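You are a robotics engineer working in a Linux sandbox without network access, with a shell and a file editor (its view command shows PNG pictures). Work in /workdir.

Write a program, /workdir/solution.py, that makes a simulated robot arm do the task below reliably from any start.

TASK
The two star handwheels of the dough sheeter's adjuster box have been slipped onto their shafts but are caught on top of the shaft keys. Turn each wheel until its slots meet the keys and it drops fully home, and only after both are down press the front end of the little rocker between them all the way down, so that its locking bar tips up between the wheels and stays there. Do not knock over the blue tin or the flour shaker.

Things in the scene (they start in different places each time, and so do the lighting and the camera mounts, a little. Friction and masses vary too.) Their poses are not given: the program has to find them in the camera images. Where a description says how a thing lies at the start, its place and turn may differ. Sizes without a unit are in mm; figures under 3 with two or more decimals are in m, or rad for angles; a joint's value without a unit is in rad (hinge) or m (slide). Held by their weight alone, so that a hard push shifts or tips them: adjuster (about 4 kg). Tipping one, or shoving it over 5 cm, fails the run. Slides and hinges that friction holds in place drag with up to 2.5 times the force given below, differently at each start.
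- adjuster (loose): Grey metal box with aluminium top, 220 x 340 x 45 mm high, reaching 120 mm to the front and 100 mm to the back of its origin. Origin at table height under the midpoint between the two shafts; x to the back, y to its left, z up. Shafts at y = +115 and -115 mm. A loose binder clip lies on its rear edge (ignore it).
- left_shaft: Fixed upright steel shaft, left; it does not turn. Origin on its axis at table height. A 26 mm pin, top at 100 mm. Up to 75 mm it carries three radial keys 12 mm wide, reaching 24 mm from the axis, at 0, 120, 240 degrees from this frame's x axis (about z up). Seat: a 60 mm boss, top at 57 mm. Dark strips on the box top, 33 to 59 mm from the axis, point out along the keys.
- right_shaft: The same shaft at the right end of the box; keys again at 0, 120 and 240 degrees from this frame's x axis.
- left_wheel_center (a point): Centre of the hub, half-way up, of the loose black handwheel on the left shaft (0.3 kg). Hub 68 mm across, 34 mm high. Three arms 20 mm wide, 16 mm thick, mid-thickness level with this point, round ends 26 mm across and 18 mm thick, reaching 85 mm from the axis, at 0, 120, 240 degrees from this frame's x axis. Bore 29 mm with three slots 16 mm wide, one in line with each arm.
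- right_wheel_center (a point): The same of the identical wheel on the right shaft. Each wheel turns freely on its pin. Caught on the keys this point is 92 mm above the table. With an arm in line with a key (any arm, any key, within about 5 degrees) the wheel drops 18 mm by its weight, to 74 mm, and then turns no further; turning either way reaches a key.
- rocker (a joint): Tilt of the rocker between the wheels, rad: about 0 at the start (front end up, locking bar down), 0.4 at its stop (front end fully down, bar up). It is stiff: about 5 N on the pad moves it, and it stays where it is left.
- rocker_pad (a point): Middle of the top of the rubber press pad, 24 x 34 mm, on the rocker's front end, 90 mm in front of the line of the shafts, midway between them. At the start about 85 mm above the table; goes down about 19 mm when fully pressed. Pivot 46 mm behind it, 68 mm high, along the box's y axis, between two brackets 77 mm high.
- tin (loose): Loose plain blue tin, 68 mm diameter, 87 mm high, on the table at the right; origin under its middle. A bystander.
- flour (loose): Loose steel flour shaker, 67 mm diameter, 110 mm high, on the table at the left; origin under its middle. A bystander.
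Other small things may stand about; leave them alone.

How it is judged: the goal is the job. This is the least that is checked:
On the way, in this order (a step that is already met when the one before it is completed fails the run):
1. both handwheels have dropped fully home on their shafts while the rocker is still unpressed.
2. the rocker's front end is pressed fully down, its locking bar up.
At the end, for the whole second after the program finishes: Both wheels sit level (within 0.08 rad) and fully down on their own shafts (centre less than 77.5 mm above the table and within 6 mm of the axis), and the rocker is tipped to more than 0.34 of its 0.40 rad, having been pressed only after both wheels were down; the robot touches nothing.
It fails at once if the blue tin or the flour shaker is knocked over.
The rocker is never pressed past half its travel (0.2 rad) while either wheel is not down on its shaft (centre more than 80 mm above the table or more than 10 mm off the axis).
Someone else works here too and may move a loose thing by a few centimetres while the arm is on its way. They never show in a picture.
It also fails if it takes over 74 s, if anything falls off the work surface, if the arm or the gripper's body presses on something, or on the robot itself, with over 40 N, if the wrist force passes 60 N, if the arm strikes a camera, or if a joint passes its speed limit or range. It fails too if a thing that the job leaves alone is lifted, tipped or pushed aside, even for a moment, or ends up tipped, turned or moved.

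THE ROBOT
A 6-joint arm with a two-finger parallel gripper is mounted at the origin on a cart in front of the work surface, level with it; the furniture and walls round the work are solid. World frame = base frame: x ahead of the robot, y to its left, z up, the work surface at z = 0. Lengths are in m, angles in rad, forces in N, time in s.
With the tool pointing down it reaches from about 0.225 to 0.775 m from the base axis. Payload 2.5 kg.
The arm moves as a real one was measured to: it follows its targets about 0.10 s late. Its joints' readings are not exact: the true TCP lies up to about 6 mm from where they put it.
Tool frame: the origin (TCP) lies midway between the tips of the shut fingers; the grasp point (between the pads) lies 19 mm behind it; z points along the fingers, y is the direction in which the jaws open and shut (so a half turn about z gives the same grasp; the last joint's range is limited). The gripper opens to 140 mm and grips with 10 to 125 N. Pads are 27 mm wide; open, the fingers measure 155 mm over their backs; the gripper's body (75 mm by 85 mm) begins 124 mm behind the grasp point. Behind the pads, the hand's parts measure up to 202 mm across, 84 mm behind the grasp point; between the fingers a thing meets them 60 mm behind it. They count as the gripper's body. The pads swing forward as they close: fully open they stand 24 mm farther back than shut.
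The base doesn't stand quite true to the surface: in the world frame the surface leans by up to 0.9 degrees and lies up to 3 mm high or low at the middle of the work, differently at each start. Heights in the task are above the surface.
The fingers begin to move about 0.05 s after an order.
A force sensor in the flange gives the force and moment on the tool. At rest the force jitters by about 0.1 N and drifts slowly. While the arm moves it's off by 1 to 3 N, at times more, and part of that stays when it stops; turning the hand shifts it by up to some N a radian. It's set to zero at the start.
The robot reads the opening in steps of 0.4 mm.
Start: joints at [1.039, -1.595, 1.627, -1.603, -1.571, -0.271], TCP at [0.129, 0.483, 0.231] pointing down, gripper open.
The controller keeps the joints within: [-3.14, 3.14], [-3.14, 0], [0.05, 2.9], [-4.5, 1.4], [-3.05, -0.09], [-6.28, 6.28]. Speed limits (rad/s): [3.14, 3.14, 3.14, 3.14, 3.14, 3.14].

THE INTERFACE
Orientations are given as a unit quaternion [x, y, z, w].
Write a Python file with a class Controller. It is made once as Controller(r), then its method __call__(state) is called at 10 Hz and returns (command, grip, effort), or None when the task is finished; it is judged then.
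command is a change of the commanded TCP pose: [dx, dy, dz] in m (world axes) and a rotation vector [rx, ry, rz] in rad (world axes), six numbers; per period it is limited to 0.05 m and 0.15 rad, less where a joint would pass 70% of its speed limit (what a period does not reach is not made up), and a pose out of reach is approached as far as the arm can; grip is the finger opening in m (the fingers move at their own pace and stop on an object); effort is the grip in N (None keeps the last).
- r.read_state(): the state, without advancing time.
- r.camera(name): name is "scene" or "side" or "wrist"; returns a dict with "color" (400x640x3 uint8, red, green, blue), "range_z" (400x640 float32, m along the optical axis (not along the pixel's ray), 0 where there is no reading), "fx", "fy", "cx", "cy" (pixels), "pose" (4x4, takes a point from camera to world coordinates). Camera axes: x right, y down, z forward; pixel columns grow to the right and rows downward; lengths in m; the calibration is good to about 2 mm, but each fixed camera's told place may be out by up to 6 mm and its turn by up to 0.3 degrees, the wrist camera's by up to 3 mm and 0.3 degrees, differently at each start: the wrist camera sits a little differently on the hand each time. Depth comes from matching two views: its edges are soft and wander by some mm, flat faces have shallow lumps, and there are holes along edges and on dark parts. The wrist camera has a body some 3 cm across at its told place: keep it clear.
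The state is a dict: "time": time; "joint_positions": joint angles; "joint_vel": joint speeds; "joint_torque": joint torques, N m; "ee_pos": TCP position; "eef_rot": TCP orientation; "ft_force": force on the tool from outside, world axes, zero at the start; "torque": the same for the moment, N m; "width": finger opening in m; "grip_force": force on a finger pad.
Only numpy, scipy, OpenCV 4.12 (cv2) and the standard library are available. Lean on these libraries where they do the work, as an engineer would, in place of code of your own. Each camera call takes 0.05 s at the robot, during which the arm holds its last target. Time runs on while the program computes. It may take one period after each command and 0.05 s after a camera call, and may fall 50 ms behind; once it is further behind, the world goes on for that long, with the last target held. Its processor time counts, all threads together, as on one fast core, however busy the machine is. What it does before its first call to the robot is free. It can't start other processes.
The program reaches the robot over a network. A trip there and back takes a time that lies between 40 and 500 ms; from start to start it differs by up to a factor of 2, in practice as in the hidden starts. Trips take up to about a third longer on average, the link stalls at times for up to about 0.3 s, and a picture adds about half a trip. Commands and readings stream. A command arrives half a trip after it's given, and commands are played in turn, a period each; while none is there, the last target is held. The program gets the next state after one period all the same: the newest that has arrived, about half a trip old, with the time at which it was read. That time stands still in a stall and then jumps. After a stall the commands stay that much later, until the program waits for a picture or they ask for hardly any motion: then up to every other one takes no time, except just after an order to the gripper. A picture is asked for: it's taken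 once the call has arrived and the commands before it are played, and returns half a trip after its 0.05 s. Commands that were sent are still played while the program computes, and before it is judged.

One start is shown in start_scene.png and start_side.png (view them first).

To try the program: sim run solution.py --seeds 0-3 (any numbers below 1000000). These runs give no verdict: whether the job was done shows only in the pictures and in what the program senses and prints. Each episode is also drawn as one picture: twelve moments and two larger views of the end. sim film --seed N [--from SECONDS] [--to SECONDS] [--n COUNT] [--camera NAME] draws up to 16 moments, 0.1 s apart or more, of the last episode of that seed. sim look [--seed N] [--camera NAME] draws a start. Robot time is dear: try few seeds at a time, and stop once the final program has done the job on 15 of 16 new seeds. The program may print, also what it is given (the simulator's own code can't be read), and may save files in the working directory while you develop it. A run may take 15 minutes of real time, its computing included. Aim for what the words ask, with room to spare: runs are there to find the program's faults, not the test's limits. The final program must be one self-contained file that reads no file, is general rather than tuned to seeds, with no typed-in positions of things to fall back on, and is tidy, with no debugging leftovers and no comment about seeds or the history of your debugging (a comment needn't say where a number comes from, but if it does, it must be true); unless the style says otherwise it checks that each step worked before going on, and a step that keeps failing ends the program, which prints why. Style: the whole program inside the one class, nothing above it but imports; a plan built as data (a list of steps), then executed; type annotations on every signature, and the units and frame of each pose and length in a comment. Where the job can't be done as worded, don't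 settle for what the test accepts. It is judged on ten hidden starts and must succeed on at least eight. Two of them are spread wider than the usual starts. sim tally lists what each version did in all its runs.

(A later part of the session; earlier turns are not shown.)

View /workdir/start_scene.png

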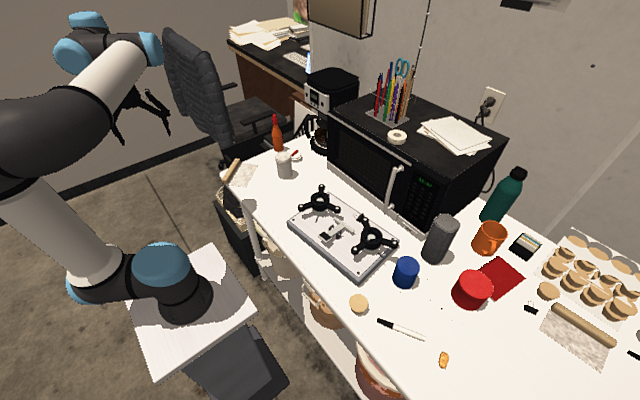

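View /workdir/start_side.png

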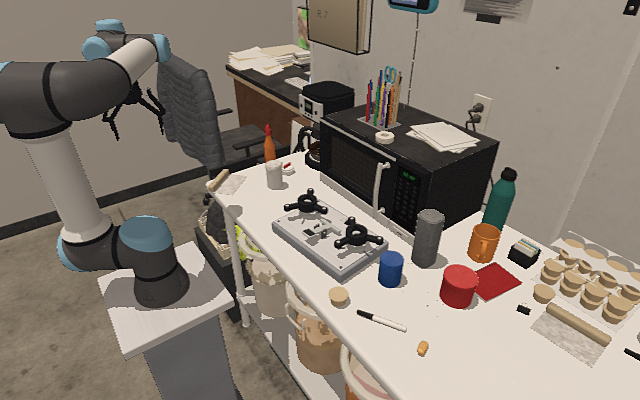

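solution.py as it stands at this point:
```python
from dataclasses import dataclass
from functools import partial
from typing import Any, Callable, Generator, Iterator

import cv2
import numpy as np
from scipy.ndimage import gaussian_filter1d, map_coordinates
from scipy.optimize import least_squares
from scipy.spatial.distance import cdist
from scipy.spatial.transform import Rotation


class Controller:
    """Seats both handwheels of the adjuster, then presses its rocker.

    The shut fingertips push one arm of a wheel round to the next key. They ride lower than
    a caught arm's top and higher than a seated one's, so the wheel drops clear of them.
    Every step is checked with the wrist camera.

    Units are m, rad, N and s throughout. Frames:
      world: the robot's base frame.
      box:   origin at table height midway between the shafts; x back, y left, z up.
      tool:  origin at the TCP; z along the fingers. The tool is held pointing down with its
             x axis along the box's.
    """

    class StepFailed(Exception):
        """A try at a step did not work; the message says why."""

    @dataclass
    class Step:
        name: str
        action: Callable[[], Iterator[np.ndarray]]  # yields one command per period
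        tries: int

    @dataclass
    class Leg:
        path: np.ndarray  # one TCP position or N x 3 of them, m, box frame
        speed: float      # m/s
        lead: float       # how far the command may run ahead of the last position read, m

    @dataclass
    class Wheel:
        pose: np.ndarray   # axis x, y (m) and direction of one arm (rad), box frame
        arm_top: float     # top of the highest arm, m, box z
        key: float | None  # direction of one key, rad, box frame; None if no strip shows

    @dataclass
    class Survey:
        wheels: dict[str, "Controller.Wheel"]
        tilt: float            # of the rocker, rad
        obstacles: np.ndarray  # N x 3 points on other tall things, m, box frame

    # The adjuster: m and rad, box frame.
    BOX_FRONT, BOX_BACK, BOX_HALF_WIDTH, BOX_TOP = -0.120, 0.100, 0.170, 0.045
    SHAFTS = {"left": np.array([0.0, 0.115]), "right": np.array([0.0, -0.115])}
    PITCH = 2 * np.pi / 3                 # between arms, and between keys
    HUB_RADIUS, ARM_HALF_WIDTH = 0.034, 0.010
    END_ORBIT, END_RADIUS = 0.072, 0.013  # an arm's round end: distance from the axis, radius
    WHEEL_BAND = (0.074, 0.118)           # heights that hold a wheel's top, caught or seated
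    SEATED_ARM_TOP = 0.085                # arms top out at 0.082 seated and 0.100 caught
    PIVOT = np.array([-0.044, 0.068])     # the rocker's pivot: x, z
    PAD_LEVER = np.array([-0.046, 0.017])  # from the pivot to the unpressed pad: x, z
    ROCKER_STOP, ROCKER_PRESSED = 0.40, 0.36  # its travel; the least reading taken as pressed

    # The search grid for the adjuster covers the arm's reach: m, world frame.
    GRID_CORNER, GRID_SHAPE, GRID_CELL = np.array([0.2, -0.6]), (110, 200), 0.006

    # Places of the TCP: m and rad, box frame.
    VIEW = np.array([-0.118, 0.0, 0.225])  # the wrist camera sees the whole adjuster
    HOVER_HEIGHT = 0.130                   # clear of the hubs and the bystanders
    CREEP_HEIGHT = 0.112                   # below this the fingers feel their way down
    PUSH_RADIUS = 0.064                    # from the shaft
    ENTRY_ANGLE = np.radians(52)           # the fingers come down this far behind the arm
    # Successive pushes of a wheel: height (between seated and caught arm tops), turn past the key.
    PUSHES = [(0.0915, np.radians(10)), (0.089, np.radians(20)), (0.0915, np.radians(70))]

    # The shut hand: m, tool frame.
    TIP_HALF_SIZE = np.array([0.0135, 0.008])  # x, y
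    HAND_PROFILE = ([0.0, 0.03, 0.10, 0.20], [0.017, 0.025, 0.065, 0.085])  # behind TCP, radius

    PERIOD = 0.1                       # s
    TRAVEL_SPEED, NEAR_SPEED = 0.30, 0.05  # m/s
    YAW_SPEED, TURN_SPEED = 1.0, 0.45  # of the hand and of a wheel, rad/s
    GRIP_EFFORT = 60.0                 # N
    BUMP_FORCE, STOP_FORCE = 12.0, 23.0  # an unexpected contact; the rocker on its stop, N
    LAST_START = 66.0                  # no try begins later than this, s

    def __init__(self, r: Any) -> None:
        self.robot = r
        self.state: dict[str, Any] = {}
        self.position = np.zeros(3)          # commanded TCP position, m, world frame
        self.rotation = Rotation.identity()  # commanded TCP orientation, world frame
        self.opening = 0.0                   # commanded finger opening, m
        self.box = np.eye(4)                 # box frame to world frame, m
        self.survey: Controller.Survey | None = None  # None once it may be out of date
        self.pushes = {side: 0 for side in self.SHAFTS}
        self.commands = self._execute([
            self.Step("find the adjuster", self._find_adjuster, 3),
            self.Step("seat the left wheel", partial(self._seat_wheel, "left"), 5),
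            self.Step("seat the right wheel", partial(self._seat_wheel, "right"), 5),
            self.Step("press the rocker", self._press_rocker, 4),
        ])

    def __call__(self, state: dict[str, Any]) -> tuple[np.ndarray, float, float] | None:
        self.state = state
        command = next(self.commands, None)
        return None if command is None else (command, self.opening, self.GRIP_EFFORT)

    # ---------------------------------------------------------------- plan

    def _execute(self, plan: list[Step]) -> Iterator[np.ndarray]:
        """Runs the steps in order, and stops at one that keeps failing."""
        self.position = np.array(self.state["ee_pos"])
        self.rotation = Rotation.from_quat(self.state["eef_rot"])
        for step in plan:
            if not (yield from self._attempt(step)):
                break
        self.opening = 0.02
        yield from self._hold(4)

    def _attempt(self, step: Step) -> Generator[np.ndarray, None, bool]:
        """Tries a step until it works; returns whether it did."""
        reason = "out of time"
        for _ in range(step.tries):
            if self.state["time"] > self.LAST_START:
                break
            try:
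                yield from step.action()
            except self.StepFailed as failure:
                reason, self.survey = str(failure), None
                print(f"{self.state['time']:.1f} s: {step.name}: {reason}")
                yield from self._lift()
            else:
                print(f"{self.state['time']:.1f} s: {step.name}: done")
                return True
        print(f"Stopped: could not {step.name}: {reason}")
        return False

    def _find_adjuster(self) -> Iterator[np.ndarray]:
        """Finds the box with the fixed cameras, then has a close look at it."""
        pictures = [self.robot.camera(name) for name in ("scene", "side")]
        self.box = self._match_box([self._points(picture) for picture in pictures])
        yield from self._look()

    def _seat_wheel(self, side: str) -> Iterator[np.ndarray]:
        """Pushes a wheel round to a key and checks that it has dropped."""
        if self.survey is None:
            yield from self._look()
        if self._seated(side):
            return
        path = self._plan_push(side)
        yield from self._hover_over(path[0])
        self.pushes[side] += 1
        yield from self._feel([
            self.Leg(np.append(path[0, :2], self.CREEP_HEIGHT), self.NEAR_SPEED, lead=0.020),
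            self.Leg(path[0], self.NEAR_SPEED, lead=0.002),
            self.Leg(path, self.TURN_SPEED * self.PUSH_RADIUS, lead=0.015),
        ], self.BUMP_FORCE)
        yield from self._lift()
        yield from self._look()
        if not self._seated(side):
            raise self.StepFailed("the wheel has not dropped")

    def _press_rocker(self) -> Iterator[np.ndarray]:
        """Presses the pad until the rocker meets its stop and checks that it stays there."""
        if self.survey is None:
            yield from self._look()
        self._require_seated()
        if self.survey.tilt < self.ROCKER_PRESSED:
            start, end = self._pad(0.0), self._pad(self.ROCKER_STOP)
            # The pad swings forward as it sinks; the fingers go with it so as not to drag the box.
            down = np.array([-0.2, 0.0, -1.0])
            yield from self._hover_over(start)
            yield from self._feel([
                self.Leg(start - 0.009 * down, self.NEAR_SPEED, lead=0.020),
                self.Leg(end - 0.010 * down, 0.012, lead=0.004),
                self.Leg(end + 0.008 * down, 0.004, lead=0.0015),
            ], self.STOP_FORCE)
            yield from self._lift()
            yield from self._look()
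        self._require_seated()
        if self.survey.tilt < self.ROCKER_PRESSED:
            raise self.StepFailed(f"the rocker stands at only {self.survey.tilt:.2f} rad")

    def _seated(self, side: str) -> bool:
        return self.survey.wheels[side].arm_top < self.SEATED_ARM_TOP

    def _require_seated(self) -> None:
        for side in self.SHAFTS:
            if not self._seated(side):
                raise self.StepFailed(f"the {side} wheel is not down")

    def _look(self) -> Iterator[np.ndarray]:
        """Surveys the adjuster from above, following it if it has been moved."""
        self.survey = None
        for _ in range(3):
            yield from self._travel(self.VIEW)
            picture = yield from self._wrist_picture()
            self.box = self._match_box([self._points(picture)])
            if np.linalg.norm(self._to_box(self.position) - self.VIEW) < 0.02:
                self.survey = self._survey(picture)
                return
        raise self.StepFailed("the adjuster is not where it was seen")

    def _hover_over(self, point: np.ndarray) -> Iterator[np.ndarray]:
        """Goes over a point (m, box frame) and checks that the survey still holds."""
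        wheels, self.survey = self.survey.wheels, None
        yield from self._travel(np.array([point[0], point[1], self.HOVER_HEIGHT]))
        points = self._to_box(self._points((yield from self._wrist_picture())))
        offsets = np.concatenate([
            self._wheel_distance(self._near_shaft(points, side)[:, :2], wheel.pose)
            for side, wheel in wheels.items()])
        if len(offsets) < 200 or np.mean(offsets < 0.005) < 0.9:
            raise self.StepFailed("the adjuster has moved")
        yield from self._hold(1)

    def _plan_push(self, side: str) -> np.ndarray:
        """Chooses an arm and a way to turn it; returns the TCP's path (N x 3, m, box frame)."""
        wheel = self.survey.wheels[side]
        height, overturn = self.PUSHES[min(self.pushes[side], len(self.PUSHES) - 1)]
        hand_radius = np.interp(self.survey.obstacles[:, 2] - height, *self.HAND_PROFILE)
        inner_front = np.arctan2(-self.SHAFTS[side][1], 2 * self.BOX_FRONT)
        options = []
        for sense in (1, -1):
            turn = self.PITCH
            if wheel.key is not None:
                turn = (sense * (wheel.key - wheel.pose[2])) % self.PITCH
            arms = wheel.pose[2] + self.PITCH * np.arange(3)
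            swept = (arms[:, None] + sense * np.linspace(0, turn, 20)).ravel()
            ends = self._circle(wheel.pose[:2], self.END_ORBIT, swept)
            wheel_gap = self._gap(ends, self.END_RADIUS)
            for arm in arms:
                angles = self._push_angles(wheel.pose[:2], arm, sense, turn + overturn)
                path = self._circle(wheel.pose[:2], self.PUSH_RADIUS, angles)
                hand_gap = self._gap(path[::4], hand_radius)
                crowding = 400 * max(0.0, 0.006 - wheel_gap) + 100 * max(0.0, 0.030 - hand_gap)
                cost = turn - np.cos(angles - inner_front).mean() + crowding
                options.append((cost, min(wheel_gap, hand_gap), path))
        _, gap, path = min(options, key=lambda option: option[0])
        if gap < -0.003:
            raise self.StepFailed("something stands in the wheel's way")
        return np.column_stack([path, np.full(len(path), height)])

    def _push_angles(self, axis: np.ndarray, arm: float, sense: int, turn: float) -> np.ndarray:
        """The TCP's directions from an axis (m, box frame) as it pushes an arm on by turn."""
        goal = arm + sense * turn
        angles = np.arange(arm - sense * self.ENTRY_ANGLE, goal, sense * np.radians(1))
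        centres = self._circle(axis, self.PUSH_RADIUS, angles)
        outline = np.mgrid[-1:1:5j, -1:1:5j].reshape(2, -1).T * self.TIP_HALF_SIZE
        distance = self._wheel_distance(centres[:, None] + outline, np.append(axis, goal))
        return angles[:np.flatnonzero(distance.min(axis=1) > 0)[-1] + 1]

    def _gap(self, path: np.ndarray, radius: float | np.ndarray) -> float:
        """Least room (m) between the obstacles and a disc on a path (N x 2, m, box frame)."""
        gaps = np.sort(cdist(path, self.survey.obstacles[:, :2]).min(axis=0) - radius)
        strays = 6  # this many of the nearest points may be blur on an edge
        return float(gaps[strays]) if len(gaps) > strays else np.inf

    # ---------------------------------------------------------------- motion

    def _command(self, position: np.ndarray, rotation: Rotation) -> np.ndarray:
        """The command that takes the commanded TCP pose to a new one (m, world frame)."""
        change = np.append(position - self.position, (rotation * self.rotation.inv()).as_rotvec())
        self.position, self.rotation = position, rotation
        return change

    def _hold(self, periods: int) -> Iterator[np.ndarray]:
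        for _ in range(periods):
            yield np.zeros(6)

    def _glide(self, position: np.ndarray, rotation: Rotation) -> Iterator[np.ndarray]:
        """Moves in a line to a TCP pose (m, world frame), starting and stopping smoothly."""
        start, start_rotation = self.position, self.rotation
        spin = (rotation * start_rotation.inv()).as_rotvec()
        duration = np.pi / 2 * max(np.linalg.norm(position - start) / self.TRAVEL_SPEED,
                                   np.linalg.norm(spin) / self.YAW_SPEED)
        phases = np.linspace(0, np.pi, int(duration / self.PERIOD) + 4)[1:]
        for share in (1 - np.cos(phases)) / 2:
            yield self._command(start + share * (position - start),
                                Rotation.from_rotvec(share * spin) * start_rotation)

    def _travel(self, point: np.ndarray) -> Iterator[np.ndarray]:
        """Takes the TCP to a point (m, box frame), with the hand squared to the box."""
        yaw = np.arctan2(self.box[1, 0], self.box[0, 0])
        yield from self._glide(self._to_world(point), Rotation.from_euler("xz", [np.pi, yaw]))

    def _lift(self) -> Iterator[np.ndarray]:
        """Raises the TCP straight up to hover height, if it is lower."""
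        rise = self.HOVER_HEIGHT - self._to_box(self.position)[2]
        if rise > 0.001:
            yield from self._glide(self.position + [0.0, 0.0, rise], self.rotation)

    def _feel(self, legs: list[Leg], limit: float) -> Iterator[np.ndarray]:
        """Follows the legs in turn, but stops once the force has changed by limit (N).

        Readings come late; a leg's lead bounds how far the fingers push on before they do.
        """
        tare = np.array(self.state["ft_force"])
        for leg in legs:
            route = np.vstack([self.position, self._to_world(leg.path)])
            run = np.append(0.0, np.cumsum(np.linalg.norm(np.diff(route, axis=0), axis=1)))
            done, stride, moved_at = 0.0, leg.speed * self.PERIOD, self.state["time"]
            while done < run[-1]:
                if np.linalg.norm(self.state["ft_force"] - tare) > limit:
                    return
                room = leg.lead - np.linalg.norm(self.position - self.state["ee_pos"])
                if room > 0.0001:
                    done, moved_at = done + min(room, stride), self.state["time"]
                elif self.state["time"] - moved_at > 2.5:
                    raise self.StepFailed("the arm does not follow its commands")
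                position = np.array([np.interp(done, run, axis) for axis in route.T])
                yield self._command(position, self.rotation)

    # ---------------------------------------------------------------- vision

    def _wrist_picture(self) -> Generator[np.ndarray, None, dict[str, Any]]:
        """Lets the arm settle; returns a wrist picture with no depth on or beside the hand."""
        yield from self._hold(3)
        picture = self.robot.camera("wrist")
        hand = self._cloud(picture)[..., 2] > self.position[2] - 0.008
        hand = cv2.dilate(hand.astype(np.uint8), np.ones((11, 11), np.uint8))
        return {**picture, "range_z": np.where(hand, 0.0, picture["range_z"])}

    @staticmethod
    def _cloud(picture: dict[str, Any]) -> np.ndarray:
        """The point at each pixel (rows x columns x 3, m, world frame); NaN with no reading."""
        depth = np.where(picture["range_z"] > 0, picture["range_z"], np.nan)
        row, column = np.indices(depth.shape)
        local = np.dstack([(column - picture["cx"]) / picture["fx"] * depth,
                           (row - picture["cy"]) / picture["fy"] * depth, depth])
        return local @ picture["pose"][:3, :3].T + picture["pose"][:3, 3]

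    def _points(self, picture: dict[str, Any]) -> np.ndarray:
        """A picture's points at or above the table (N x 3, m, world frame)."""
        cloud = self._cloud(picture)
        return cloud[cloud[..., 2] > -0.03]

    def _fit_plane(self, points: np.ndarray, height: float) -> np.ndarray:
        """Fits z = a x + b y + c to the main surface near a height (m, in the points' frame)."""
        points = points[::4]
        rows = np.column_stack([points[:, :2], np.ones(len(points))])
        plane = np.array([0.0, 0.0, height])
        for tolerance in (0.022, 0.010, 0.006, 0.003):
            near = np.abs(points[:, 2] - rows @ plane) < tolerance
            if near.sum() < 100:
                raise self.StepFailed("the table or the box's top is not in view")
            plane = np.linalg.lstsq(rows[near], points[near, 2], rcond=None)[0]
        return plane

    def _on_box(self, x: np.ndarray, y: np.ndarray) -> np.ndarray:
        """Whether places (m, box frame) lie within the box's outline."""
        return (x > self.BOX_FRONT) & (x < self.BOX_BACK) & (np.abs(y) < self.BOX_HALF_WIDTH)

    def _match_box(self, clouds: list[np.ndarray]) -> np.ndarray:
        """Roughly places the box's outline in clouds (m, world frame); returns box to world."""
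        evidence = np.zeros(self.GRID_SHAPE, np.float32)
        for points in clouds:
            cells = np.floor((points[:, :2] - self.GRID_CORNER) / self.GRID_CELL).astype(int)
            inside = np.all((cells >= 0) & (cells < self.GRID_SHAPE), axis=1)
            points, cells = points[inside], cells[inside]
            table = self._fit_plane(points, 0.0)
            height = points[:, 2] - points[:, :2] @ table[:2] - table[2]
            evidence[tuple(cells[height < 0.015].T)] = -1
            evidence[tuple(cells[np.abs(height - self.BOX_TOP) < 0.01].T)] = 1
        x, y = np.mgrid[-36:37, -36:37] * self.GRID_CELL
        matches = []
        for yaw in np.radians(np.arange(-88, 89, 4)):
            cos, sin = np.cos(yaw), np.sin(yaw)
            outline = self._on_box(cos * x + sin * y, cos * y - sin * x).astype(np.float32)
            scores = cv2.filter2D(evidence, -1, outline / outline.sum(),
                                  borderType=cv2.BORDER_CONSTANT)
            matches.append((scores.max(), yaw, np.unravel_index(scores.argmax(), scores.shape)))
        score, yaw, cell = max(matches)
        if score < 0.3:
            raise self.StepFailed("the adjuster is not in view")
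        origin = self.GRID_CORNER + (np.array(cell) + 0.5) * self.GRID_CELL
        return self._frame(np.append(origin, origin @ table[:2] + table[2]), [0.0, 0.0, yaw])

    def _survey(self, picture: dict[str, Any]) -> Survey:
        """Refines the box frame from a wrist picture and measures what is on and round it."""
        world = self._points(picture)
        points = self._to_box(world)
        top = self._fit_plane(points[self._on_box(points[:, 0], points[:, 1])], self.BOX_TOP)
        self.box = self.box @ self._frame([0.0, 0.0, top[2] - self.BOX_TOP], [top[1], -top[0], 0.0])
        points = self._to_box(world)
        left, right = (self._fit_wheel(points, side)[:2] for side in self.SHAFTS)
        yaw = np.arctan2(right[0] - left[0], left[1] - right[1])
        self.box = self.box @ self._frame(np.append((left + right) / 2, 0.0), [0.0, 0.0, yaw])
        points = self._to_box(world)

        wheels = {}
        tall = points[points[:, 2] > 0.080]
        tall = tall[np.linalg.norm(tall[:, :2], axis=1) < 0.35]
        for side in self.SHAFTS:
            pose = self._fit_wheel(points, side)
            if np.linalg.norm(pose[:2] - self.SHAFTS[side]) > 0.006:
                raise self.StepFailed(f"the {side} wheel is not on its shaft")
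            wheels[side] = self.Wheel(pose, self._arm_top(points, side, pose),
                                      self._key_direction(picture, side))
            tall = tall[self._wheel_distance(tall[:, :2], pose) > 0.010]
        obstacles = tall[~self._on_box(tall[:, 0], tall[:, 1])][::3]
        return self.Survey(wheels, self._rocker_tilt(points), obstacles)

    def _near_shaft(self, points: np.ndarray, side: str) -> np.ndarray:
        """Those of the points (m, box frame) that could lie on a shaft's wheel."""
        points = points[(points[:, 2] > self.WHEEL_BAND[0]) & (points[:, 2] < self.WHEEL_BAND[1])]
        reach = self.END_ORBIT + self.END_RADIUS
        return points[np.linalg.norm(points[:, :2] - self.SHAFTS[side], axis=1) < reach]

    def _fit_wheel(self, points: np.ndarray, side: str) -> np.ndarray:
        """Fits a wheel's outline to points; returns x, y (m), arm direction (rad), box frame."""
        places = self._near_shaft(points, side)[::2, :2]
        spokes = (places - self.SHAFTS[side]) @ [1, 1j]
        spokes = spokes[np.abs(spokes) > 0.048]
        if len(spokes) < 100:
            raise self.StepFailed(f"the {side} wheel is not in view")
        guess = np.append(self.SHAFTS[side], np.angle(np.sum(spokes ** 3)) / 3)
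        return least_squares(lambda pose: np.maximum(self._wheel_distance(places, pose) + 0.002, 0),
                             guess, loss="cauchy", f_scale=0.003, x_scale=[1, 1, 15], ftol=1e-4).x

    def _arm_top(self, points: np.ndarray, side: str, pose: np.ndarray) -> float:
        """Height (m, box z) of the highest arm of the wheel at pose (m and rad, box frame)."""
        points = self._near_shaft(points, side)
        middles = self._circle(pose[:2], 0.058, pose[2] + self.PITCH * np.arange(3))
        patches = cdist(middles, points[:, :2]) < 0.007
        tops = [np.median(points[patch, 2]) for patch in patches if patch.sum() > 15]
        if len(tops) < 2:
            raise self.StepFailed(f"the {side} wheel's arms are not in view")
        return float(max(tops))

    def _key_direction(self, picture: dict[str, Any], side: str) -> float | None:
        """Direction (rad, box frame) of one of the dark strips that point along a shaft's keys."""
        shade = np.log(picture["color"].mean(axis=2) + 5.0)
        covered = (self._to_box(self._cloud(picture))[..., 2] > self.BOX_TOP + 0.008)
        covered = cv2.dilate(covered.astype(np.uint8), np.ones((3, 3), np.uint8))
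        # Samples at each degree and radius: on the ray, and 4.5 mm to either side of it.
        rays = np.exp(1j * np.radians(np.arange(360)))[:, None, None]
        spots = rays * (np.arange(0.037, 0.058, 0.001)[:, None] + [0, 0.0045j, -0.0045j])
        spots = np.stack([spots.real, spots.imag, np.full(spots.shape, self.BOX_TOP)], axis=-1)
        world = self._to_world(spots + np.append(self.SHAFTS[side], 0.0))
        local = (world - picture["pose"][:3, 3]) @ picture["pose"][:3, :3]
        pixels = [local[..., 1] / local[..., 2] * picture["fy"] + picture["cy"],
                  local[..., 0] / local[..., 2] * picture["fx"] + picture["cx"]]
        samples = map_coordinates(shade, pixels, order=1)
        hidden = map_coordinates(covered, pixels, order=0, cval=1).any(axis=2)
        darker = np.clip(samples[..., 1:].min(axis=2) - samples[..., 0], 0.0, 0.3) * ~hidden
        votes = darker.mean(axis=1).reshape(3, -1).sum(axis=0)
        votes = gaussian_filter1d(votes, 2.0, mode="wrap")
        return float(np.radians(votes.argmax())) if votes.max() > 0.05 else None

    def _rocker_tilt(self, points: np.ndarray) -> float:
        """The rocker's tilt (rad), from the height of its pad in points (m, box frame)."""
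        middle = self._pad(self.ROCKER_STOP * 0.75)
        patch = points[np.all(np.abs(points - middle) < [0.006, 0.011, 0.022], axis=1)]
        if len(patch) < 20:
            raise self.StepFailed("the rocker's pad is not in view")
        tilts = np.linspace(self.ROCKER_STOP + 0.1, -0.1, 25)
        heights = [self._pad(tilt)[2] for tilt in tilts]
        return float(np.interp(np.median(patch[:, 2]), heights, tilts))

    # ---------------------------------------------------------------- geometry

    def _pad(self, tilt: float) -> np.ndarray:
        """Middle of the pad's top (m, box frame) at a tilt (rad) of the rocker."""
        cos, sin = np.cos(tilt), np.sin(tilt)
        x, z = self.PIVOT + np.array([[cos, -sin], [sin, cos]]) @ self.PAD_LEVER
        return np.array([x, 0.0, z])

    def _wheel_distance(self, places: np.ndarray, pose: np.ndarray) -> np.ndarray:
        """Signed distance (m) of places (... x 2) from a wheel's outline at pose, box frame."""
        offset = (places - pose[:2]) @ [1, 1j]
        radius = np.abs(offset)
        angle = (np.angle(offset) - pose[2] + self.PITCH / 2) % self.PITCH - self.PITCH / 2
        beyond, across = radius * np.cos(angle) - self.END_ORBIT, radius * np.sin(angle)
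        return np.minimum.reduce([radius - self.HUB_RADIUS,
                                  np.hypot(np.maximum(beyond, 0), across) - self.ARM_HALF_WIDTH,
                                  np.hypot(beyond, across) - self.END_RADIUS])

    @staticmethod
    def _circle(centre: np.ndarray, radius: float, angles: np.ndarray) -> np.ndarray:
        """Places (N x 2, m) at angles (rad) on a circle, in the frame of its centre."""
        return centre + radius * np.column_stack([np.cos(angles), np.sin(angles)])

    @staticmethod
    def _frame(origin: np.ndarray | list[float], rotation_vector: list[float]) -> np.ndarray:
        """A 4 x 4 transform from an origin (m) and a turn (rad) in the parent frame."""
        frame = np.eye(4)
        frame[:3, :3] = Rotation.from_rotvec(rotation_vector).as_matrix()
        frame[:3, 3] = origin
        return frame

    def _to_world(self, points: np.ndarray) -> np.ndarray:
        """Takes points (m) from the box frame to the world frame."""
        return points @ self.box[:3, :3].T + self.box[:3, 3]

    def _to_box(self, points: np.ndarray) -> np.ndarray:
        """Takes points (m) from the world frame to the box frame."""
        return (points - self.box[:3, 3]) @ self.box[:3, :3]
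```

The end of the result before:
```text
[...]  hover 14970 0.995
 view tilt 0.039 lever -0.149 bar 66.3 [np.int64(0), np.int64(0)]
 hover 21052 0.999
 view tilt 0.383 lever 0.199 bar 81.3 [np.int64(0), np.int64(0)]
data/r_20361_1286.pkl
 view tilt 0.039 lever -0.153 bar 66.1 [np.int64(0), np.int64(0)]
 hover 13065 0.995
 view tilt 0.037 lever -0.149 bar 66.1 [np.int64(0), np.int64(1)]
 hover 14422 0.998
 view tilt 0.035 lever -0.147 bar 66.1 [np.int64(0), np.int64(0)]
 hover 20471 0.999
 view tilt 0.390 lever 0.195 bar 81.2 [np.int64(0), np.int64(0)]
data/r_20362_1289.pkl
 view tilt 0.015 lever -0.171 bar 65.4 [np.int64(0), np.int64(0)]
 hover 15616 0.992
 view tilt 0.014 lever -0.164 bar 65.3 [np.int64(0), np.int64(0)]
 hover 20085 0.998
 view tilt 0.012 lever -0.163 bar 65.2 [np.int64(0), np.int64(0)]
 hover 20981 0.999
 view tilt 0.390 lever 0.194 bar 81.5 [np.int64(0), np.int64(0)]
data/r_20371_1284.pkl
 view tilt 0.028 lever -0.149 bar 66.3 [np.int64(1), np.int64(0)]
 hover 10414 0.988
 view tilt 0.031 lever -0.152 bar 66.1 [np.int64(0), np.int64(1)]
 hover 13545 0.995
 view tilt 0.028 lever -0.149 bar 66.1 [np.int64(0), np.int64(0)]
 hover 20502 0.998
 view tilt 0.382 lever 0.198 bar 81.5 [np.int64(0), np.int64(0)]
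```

```bash
cd /workdir; sed -i 's/0.004, lead=0.0015)/0.004, lead=0.0022)/' solution.py
cat solution.py tail.py > fault.py; cat >> fault.py <<'E'
    def _key_direction(s,p,side):
        return None if side=='right' else super()._key_direction(p,side)
    n=0
    def _hover_over(s,p):
        s.n+=1
        if s.n in (1,4): s.box=s.box@s._frame([0.012,-0.014,0],[0,0,0.0]); print('  injected shift')
        yield from super()._hover_over(p)
E
sim run fault.py --seeds 6-7
```

```text
seed 6: ran (51.08 s, 1.0 s of it while the program computed)
  peaks (forces smoothed over 0.04 s; joint_speed as a share of its limit): {'wrist_N': 31.23, 'joint_speed': 0.23}
  printed:
      survey 3.6 [531.8  86.6  -1.9] yaw -4.0 [('33', '100.5', 90), ('80', '100.5', None)] tilt 0.028 801
    3.6 s: find the adjuster: done
      push left [ 101. -163.] 96 gap 0.113
      injected shift
    5.7 s: seat the left wheel: the adjuster has moved
      survey 8.7 [531.8  86.8  -2. ] yaw -3.9 [('33', '100.5', 90), ('80', '100.4', None)] tilt 0.027 780
      push left [ 101. -163.] 97 gap 0.113
      survey 21.1 [531.9  86.5  -2.1] yaw -4.0 [('94', '82.5', None), ('80', '100.4', None)] tilt 0.032 777
    21.1 s: seat the left wheel: done
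      push right [-108.   94.] 159 gap 0.341
      survey 35.7 [532.2  86.7  -2.1] yaw -3.9 [('94', '82.6', None), ('26', '82.5', None)] tilt 0.030 772
    35.7 s: seat the right wheel: done
      injected shift
    37.2 s: press the rocker: the adjuster has moved
      survey 39.6 [532.1  86.6  -2.1] yaw -3.9 [('94', '82.5', None), ('26', '82.7', None)] tilt 0.031 779
      survey 48.8 [532.1  86.6  -2.1] yaw -3.9 [('94', '82.5', None), ('26', '82.6', None)] tilt 0.378 783
    48.8 s: press the rocker: done
    data/r_20480_1397.pkl
seed 7: ran (48.55 s, 0.98 s of it while the program computed)
  peaks (forces smoothed over 0.04 s; joint_speed as a share of its limit): {'wrist_N': 28.84, 'joint_speed': 0.24}
  printed:
      survey 3.9 [545.3   3.5  -2.3] yaw -6.6 [('54', '100.4', 90), ('74', '100.1', None)] tilt -0.018 1081
    3.9 s: find the adjuster: done
      push left [ 123. -162.] 76 gap 0.117
      injected shift
    5.8 s: seat the left wheel: the adjuster has moved
      survey 8.6 [545.4   3.8  -2.4] yaw -6.5 [('54', '100.2', 91), ('74', '100.2', None)] tilt -0.023 1023
      push left [ 122. -161.] 77 gap 0.117
      survey 19.5 [545.3   3.5  -2.3] yaw -6.6 [('95', '82.5', None), ('74', '100.2', None)] tilt -0.020 993
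    19.5 s: seat the left wheel: done
      push right [-114.   88.] 159 gap 0.159
      survey 33.8 [545.2   3.5  -2.4] yaw -6.6 [('95', '82.4', None), ('25', '82.4', None)] tilt -0.015 984
    33.8 s: seat the right wheel: done
      injected shift
    35.2 s: press the rocker: the adjuster has moved
      survey 37.5 [545.4   3.8  -2.4] yaw -6.6 [('94', '82.4', None), ('26', '82.2', None)] tilt -0.021 1011
      survey 46.4 [545.2   3.7  -2.4] yaw -6.6 [('95', '82.4', None), ('26', '82.4', None)] tilt 0.390 983
    46.4 s: press the rocker: done
    data/r_20473_1396.pkl
seed 6 drawn, picture: /workdir/pics/film_13_6.png
seed 7 drawn, picture: /workdir/pics/film_13_7.png
2 run
```

```bash
cd /workdir; sed -i 's/LAST_START = 66.0/LAST_START = 62.0/' solution.py
python3 - <<'E'
s=open('/workdir/solution.py').read()
a=s.index("    PERIOD = 0.1 "); b=s.index("    def __init__")
s=s[:a]+'''    PERIOD = 0.1                           # s
    TRAVEL_SPEED, NEAR_SPEED = 0.30, 0.05  # m/s
    YAW_SPEED, TURN_SPEED = 1.0, 0.45      # of the hand and of a wheel, rad/s
    GRIP_EFFORT = 60.0                     # N
    BUMP_FORCE, STOP_FORCE = 12.0, 23.0    # an unexpected contact; the rocker on its stop, N
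    LAST_START = 62.0                      # no try begins later than this, s

'''+s[b:]
s=s.replace('''        """Chooses an arm and a way to turn it; returns the TCP's path (N x 3, m, box frame)."""
''','''        """Chooses an arm and a way to turn it; returns the TCP's path (N x 3, m, box frame).

        It prefers a short turn, on the wheel's inner front side, with room all round.
        With no key in sight it turns a whole pitch, which must pass one.
        """
''')
open('/workdir/solution.py','w').write(s)
E
sed -n 55,265p solution.py; awk 'length>100' solution.py; sim run solution.py --seeds 100-107
```

```text
    BOX_FRONT, BOX_BACK, BOX_HALF_WIDTH, BOX_TOP = -0.120, 0.100, 0.170, 0.045
    SHAFTS = {"left": np.array([0.0, 0.115]), "right": np.array([0.0, -0.115])}
    PITCH = 2 * np.pi / 3                 # between arms, and between keys
    HUB_RADIUS, ARM_HALF_WIDTH = 0.034, 0.010
    END_ORBIT, END_RADIUS = 0.072, 0.013  # an arm's round end: distance from the axis, radius
    WHEEL_BAND = (0.074, 0.118)           # heights that hold a wheel's top, caught or seated
    SEATED_ARM_TOP = 0.085                # arms top out at 0.082 seated and 0.100 caught
    PIVOT = np.array([-0.044, 0.068])     # the rocker's pivot: x, z
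    PAD_LEVER = np.array([-0.046, 0.017])  # from the pivot to the unpressed pad: x, z
    ROCKER_STOP, ROCKER_PRESSED = 0.40, 0.36  # its travel; the least reading taken as pressed

    # The search grid for the adjuster covers the arm's reach: m, world frame.
    GRID_CORNER, GRID_SHAPE, GRID_CELL = np.array([0.2, -0.6]), (110, 200), 0.006

    # Places of the TCP: m and rad, box frame.
    VIEW = np.array([-0.118, 0.0, 0.225])  # the wrist camera sees the whole adjuster
    HOVER_HEIGHT = 0.130                   # clear of the hubs and the bystanders
    CREEP_HEIGHT = 0.112                   # below this the fingers feel their way down
    PUSH_RADIUS = 0.064                    # from the shaft
    ENTRY_ANGLE = np.radians(52)           # the fingers come down this far behind the arm
    # Successive pushes of a wheel: height (between seated and caught arm tops), turn past the key.
    PUSHES = [(0.0915, np.radians(10)), (0.089, np.radians(20)), (0.0915, np.radians(70))]

    # The shut hand: m, tool frame.
    TIP_HALF_SIZE = np.array([0.0135, 0.008])  # x, y
    HAND_PROFILE = ([0.0, 0.03, 0.10, 0.20], [0.017, 0.025, 0.065, 0.085])  # behind TCP, radius

    PERIOD = 0.1                           # s
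    TRAVEL_SPEED, NEAR_SPEED = 0.30, 0.05  # m/s
    YAW_SPEED, TURN_SPEED = 1.0, 0.45      # of the hand and of a wheel, rad/s
    GRIP_EFFORT = 60.0                     # N
    BUMP_FORCE, STOP_FORCE = 12.0, 23.0    # an unexpected contact; the rocker on its stop, N
    LAST_START = 62.0                      # no try begins later than this, s

    def __init__(self, r: Any) -> None:
        self.robot = r
        self.state: dict[str, Any] = {}
        self.position = np.zeros(3)          # commanded TCP position, m, world frame
        self.rotation = Rotation.identity()  # commanded TCP orientation, world frame
        self.opening = 0.0                   # commanded finger opening, m
        self.box = np.eye(4)                 # box frame to world frame, m
        self.survey: Controller.Survey | None = None  # None once it may be out of date
        self.pushes = {side: 0 for side in self.SHAFTS}
        self.commands = self._execute([
            self.Step("find the adjuster", self._find_adjuster, 3),
            self.Step("seat the left wheel", partial(self._seat_wheel, "left"), 5),
            self.Step("seat the right wheel", partial(self._seat_wheel, "right"), 5),
            self.Step("press the rocker", self._press_rocker, 4),
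        ])

    def __call__(self, state: dict[str, Any]) -> tuple[np.ndarray, float, float] | None:
        self.state = state
        command = next(self.commands, None)
        return None if command is None else (command, self.opening, self.GRIP_EFFORT)

    # ---------------------------------------------------------------- plan

    def _execute(self, plan: list[Step]) -> Iterator[np.ndarray]:
        """Runs the steps in order, and stops at one that keeps failing."""
        self.position = np.array(self.state["ee_pos"])
        self.rotation = Rotation.from_quat(self.state["eef_rot"])
        for step in plan:
            if not (yield from self._attempt(step)):
                break
        self.opening = 0.02
        yield from self._hold(4)

    def _attempt(self, step: Step) -> Generator[np.ndarray, None, bool]:
        """Tries a step until it works; returns whether it did."""
        reason = "out of time"
        for _ in range(step.tries):
            if self.state["time"] > self.LAST_START:
                break
            try:
                yield from step.action()
            except self.StepFailed as failure:
                reason, self.survey = str(failure), None
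                print(f"{self.state['time']:.1f} s: {step.name}: {reason}")
                yield from self._lift()
            else:
                print(f"{self.state['time']:.1f} s: {step.name}: done")
                return True
        print(f"Stopped: could not {step.name}: {reason}")
        return False

    def _find_adjuster(self) -> Iterator[np.ndarray]:
        """Finds the box with the fixed cameras, then has a close look at it."""
        pictures = [self.robot.camera(name) for name in ("scene", "side")]
        self.box = self._match_box([self._points(picture) for picture in pictures])
        yield from self._look()

    def _seat_wheel(self, side: str) -> Iterator[np.ndarray]:
        """Pushes a wheel round to a key and checks that it has dropped."""
        if self.survey is None:
            yield from self._look()
        if self._seated(side):
            return
        path = self._plan_push(side)
        yield from self._hover_over(path[0])
        self.pushes[side] += 1
        yield from self._feel([
            self.Leg(np.append(path[0, :2], self.CREEP_HEIGHT), self.NEAR_SPEED, lead=0.020),
            self.Leg(path[0], self.NEAR_SPEED, lead=0.002),
            self.Leg(path, self.TURN_SPEED * self.PUSH_RADIUS, lead=0.015),
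        ], self.BUMP_FORCE)
        yield from self._lift()
        yield from self._look()
        if not self._seated(side):
            raise self.StepFailed("the wheel has not dropped")

    def _press_rocker(self) -> Iterator[np.ndarray]:
        """Presses the pad until the rocker meets its stop and checks that it stays there."""
        if self.survey is None:
            yield from self._look()
        self._require_seated()
        if self.survey.tilt < self.ROCKER_PRESSED:
            start, end = self._pad(0.0), self._pad(self.ROCKER_STOP)
            # The pad swings forward as it sinks; the fingers go with it so as not to drag the box.
            down = np.array([-0.2, 0.0, -1.0])
            yield from self._hover_over(start)
            yield from self._feel([
                self.Leg(start - 0.009 * down, self.NEAR_SPEED, lead=0.020),
                self.Leg(end - 0.010 * down, 0.012, lead=0.004),
                self.Leg(end + 0.008 * down, 0.004, lead=0.0022),
            ], self.STOP_FORCE)
            yield from self._lift()
            yield from self._look()
        self._require_seated()
        if self.survey.tilt < self.ROCKER_PRESSED:
            raise self.StepFailed(f"the rocker stands at only {self.survey.tilt:.2f} rad")

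    def _seated(self, side: str) -> bool:
        return self.survey.wheels[side].arm_top < self.SEATED_ARM_TOP

    def _require_seated(self) -> None:
        for side in self.SHAFTS:
            if not self._seated(side):
                raise self.StepFailed(f"the {side} wheel is not down")

    def _look(self) -> Iterator[np.ndarray]:
        """Surveys the adjuster from above, following it if it has been moved."""
        self.survey = None
        for _ in range(3):
            yield from self._travel(self.VIEW)
            picture = yield from self._wrist_picture()
            self.box = self._match_box([self._points(picture)])
            if np.linalg.norm(self._to_box(self.position) - self.VIEW) < 0.02:
                self.survey = self._survey(picture)
                return
        raise self.StepFailed("the adjuster is not where it was seen")

    def _hover_over(self, point: np.ndarray) -> Iterator[np.ndarray]:
        """Goes over a point (m, box frame) and checks that the survey still holds."""
        wheels, self.survey = self.survey.wheels, None
        yield from self._travel(np.array([point[0], point[1], self.HOVER_HEIGHT]))
        points = self._to_box(self._points((yield from self._wrist_picture())))
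        offsets = np.concatenate([
            self._wheel_distance(self._near_shaft(points, side)[:, :2], wheel.pose)
            for side, wheel in wheels.items()])
        if len(offsets) < 200 or np.mean(offsets < 0.005) < 0.9:
            raise self.StepFailed("the adjuster has moved")
        yield from self._hold(1)

    def _plan_push(self, side: str) -> np.ndarray:
        """Chooses an arm and a way to turn it; returns the TCP's path (N x 3, m, box frame).

        It prefers a short turn, on the wheel's inner front side, with room all round.
        With no key in sight it turns a whole pitch, which must pass one.
        """
        wheel = self.survey.wheels[side]
        height, overturn = self.PUSHES[min(self.pushes[side], len(self.PUSHES) - 1)]
        hand_radius = np.interp(self.survey.obstacles[:, 2] - height, *self.HAND_PROFILE)
        inner_front = np.arctan2(-self.SHAFTS[side][1], 2 * self.BOX_FRONT)
        options = []
        for sense in (1, -1):
            turn = self.PITCH
            if wheel.key is not None:
                turn = (sense * (wheel.key - wheel.pose[2])) % self.PITCH
            arms = wheel.pose[2] + self.PITCH * np.arange(3)
            swept = (arms[:, None] + sense * np.linspace(0, turn, 20)).ravel()
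            ends = self._circle(wheel.pose[:2], self.END_ORBIT, swept)
            wheel_gap = self._gap(ends, self.END_RADIUS)
            for arm in arms:
                angles = self._push_angles(wheel.pose[:2], arm, sense, turn + overturn)
                path = self._circle(wheel.pose[:2], self.PUSH_RADIUS, angles)
                hand_gap = self._gap(path[::4], hand_radius)
                crowding = 400 * max(0.0, 0.006 - wheel_gap) + 100 * max(0.0, 0.030 - hand_gap)
                cost = turn - np.cos(angles - inner_front).mean() + crowding
                options.append((cost, min(wheel_gap, hand_gap), path))
        _, gap, path = min(options, key=lambda option: option[0])
        if gap < -0.003:
            raise self.StepFailed("something stands in the wheel's way")
        return np.column_stack([path, np.full(len(path), height)])

    def _push_angles(self, axis: np.ndarray, arm: float, sense: int, turn: float) -> np.ndarray:
        """The TCP's directions from an axis (m, box frame) as it pushes an arm on by turn."""
        goal = arm + sense * turn
        angles = np.arange(arm - sense * self.ENTRY_ANGLE, goal, sense * np.radians(1))
        centres = self._circle(axis, self.PUSH_RADIUS, angles)
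        outline = np.mgrid[-1:1:5j, -1:1:5j].reshape(2, -1).T * self.TIP_HALF_SIZE
        distance = self._wheel_distance(centres[:, None] + outline, np.append(axis, goal))
        return angles[:np.flatnonzero(distance.min(axis=1) > 0)[-1] + 1]

    def _gap(self, path: np.ndarray, radius: float | np.ndarray) -> float:
        """Least room (m) between the obstacles and a disc on a path (N x 2, m, box frame)."""
        gaps = np.sort(cdist(path, self.survey.obstacles[:, :2]).min(axis=0) - radius)
        strays = 6  # this many of the nearest points may be blur on an edge
        return float(gaps[strays]) if len(gaps) > strays else np.inf

    # ---------------------------------------------------------------- motion

seed 100: ran (35.67 s, 0.65 s of it while the program computed)
  peaks (forces smoothed over 0.04 s; joint_speed as a share of its limit): {'wrist_N': 29.87, 'joint_speed': 0.21}
  printed:
    3.3 s: find the adjuster: done
    13.6 s: seat the left wheel: done
    24.6 s: seat the right wheel: done
    33.5 s: press the rocker: done
seed 101: ran (39.5 s, 0.69 s of it while the program computed)
  peaks (forces smoothed over 0.04 s; joint_speed as a share of its limit): {'wrist_N': 34.73, 'joint_speed': 0.31}
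  printed:
    4.6 s: find the adjuster: done
    16.9 s: seat the left wheel: done
    27.8 s: seat the right wheel: done
    37.2 s: press the rocker: done
seed 102: ran (35.96 s, 0.68 s of it while the program computed)
  peaks (forces smoothed over 0.04 s; joint_speed as a share of its limit): {'wrist_N': 30.78, 'joint_speed': 0.22}
  printed:
    3.3 s: find the adjuster: done
    14.7 s: seat the left wheel: done
    25.6 s: seat the right wheel: done
    33.9 s: press the rocker: done
seed 103: ran (37.08 s, 0.65 s of it while the program computed)
  peaks (forces smoothed over 0.04 s; joint_speed as a share of its limit): {'wrist_N': 29.74, 'joint_speed': 0.25}
  printed:
    3.6 s: find the adjuster: done
    14.8 s: seat the left wheel: done
    26.3 s: seat the right wheel: done
    34.9 s: press the rocker: done
seed 104: ran (38.29 s, 0.71 s of it while the program computed)
  peaks (forces smoothed over 0.04 s; joint_speed as a share of its limit): {'wrist_N': 31.26, 'joint_speed': 0.25}
  printed:
    4.0 s: find the adjuster: done
    15.4 s: seat the left wheel: done
    27.4 s: seat the right wheel: done
    36.1 s: press the rocker: done
seed 105: ran (38.23 s, 0.68 s of it while the program computed)
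  peaks (forces smoothed over 0.04 s; joint_speed as a share of its limit): {'wrist_N': 32.27, 'joint_speed': 0.23}
  printed:
    3.6 s: find the adjuster: done
    15.4 s: seat the left wheel: done
    26.9 s: seat the right wheel: done
    36.0 s: press the rocker: done
seed 106: ran (37.31 s, 0.71 s of it while the program computed)
  peaks (forces smoothed over 0.04 s; joint_speed as a share of its limit): {'wrist_N': 30.1, 'joint_speed': 0.23}
  printed:
    3.9 s: find the adjuster: done
    14.7 s: seat the left wheel: done
    26.2 s: seat the right wheel: done
    35.1 s: press the rocker: done
seed 107: ran (36.48 s, 0.68 s of it while the program computed)
  peaks (forces smoothed over 0.04 s; joint_speed as a share of its limit): {'wrist_N': 27.07, 'joint_speed': 0.25}
  printed:
    4.2 s: find the adjuster: done
    15.5 s: seat the left wheel: done
    25.8 s: seat the right wheel: done
    34.3 s: press the rocker: done
seed 100 drawn, picture: /workdir/pics/film_21_100.png
seed 101 drawn, picture: /workdir/pics/film_21_101.png
seed 102 drawn, picture: /workdir/pics/film_21_102.png
seed 103 drawn, picture: /workdir/pics/film_21_103.png
seed 104 drawn, picture: /workdir/pics/film_21_104.png
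seed 105 drawn, picture: /workdir/pics/film_21_105.png
seed 106 drawn, picture: /workdir/pics/film_21_106.png
seed 107 drawn, picture: /workdir/pics/film_21_107.png
8 run
```

```bash
cd /workdir; sim run solution.py --seeds 108-115 | grep -v printed; python3 -c "
import cv2,glob,numpy as np
f=[sorted(glob.glob('pics/film_*_%d.png'%s))[-1] for s in range(100,116)]
I=[cv2.imread(x) for x in f]
cv2.imwrite('pics/a.png',np.vstack([np.hstack([cv2.resize(i[675:975,:600],(450,225),interpolation=cv2.INTER_AREA) for i in I[k:k+4]]) for k in range(0,16,4)]))
cv2.imwrite('pics/b.png',np.vstack([np.hstack([cv2.resize(np.hstack([i[70:190,90:240],i[520:640,990:1140]]),None,fx=1.5,fy=1.5) for i in I[k:k+4]]) for k in range(0,16,4)]))
"; sim tally
```

View /workdir/pics/a.png

View /workdir/pics/b.png

```text
seed 108: ran (36.85 s, 0.72 s of it while the program computed)
  peaks (forces smoothed over 0.04 s; joint_speed as a share of its limit): {'wrist_N': 33.43, 'joint_speed': 0.25}
    3.8 s: find the adjuster: done
    15.0 s: seat the left wheel: done
    26.4 s: seat the right wheel: done
    34.7 s: press the rocker: done
seed 109: ran (38.67 s, 0.78 s of it while the program computed)
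  peaks (forces smoothed over 0.04 s; joint_speed as a share of its limit): {'wrist_N': 33.4, 'joint_speed': 0.25}
    4.0 s: find the adjuster: done
    15.8 s: seat the left wheel: done
    27.5 s: seat the right wheel: done
    36.5 s: press the rocker: done
seed 110: ran (37.51 s, 0.66 s of it while the program computed)
  peaks (forces smoothed over 0.04 s; joint_speed as a share of its limit): {'wrist_N': 33.03, 'joint_speed': 0.27}
    4.1 s: find the adjuster: done
    15.6 s: seat the left wheel: done
    26.4 s: seat the right wheel: done
    35.1 s: press the rocker: done
seed 111: ran (37.19 s, 0.77 s of it while the program computed)
  peaks (forces smoothed over 0.04 s; joint_speed as a share of its limit): {'wrist_N': 29.37, 'joint_speed': 0.23}
    3.8 s: find the adjuster: done
    14.7 s: seat the left wheel: done
    25.6 s: seat the right wheel: done
    34.9 s: press the rocker: done
seed 112: ran (36.82 s, 0.62 s of it while the program computed)
  peaks (forces smoothed over 0.04 s; joint_speed as a share of its limit): {'wrist_N': 27.73, 'joint_speed': 0.24}
    3.9 s: find the adjuster: done
    14.0 s: seat the left wheel: done
    25.5 s: seat the right wheel: done
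    34.7 s: press the rocker: done
seed 113: ran (38.57 s, 0.62 s of it while the program computed)
  peaks (forces smoothed over 0.04 s; joint_speed as a share of its limit): {'wrist_N': 28.83, 'joint_speed': 0.25}
    4.1 s: find the adjuster: done
    15.8 s: seat the left wheel: done
    26.9 s: seat the right wheel: done
    36.4 s: press the rocker: done
seed 114: ran (37.99 s, 0.61 s of it while the program computed)
  peaks (forces smoothed over 0.04 s; joint_speed as a share of its limit): {'wrist_N': 32.17, 'joint_speed': 0.3}
    4.6 s: find the adjuster: done
    16.4 s: seat the left wheel: done
    26.9 s: seat the right wheel: done
    35.8 s: press the rocker: done
seed 115: ran (34.63 s, 0.62 s of it while the program computed)
  peaks (forces smoothed over 0.04 s; joint_speed as a share of its limit): {'wrist_N': 29.95, 'joint_speed': 0.24}
    3.4 s: find the adjuster: done
    13.4 s: seat the left wheel: done
    24.8 s: seat the right wheel: done
    32.5 s: press the rocker: done
seed 108 drawn, picture: /workdir/pics/film_29_108.png
seed 109 drawn, picture: /workdir/pics/film_29_109.png
seed 110 drawn, picture: /workdir/pics/film_29_110.png
seed 111 drawn, picture: /workdir/pics/film_29_111.png
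seed 112 drawn, picture: /workdir/pics/film_29_112.png
seed 113 drawn, picture: /workdir/pics/film_29_113.png
seed 114 drawn, picture: /workdir/pics/film_29_114.png
seed 115 drawn, picture: /workdir/pics/film_29_115.png
8 run
version 1, probe0.py: 2 runs, on seeds 1-2; peak wrist force 0 N, highest fall 0 mm, largest shift of a thing to be left alone 0 mm
version 2, probe1.py: 3 runs, on seeds 1-3; peak wrist force 2 N, highest fall 0 mm, largest shift of a thing to be left alone 0 mm
version 3, dev.py: 2 runs, on seeds 1-2; peak wrist force 35 N, highest fall 6 mm, largest shift of a thing to be left alone 0 mm
version 4, dev.py: 4 runs, on seeds 3-6; peak wrist force 26 N, highest fall 6 mm, largest shift of a thing to be left alone 0 mm
version 5, fault.py: 2 runs, on seeds 6-7; peak wrist force 31 N, highest fall 5 mm, largest shift of a thing to be left alone 0 mm
version 6, solution.py as it stands: 16 runs, on seeds 100-115; peak wrist force 35 N, highest fall 6 mm, largest shift of a thing to be left alone 0 mm
```

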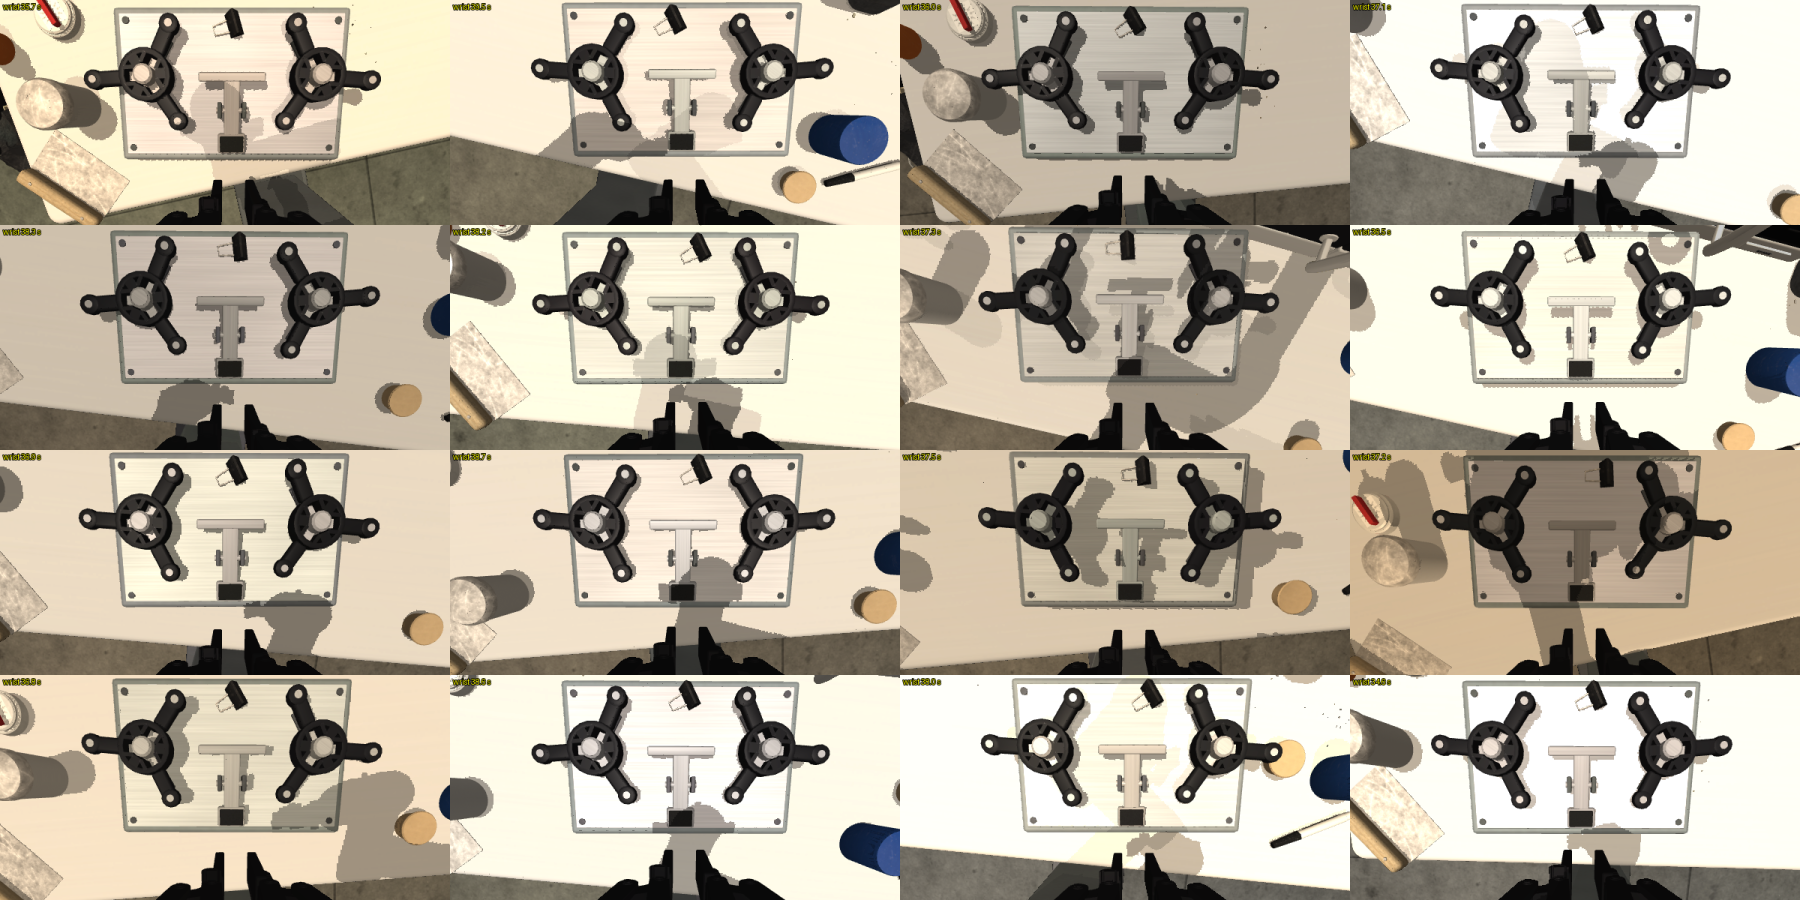

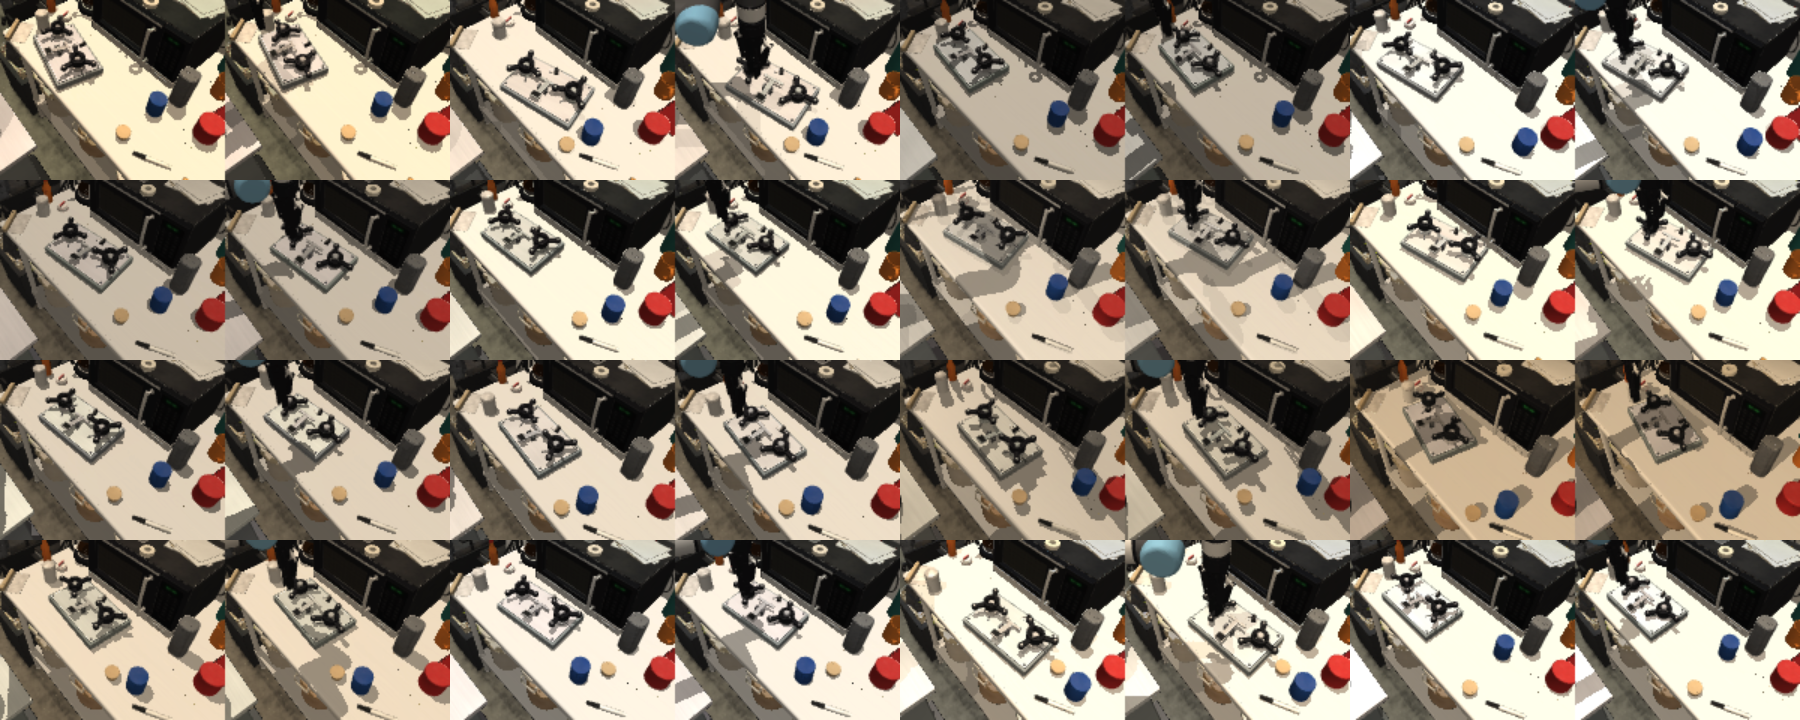

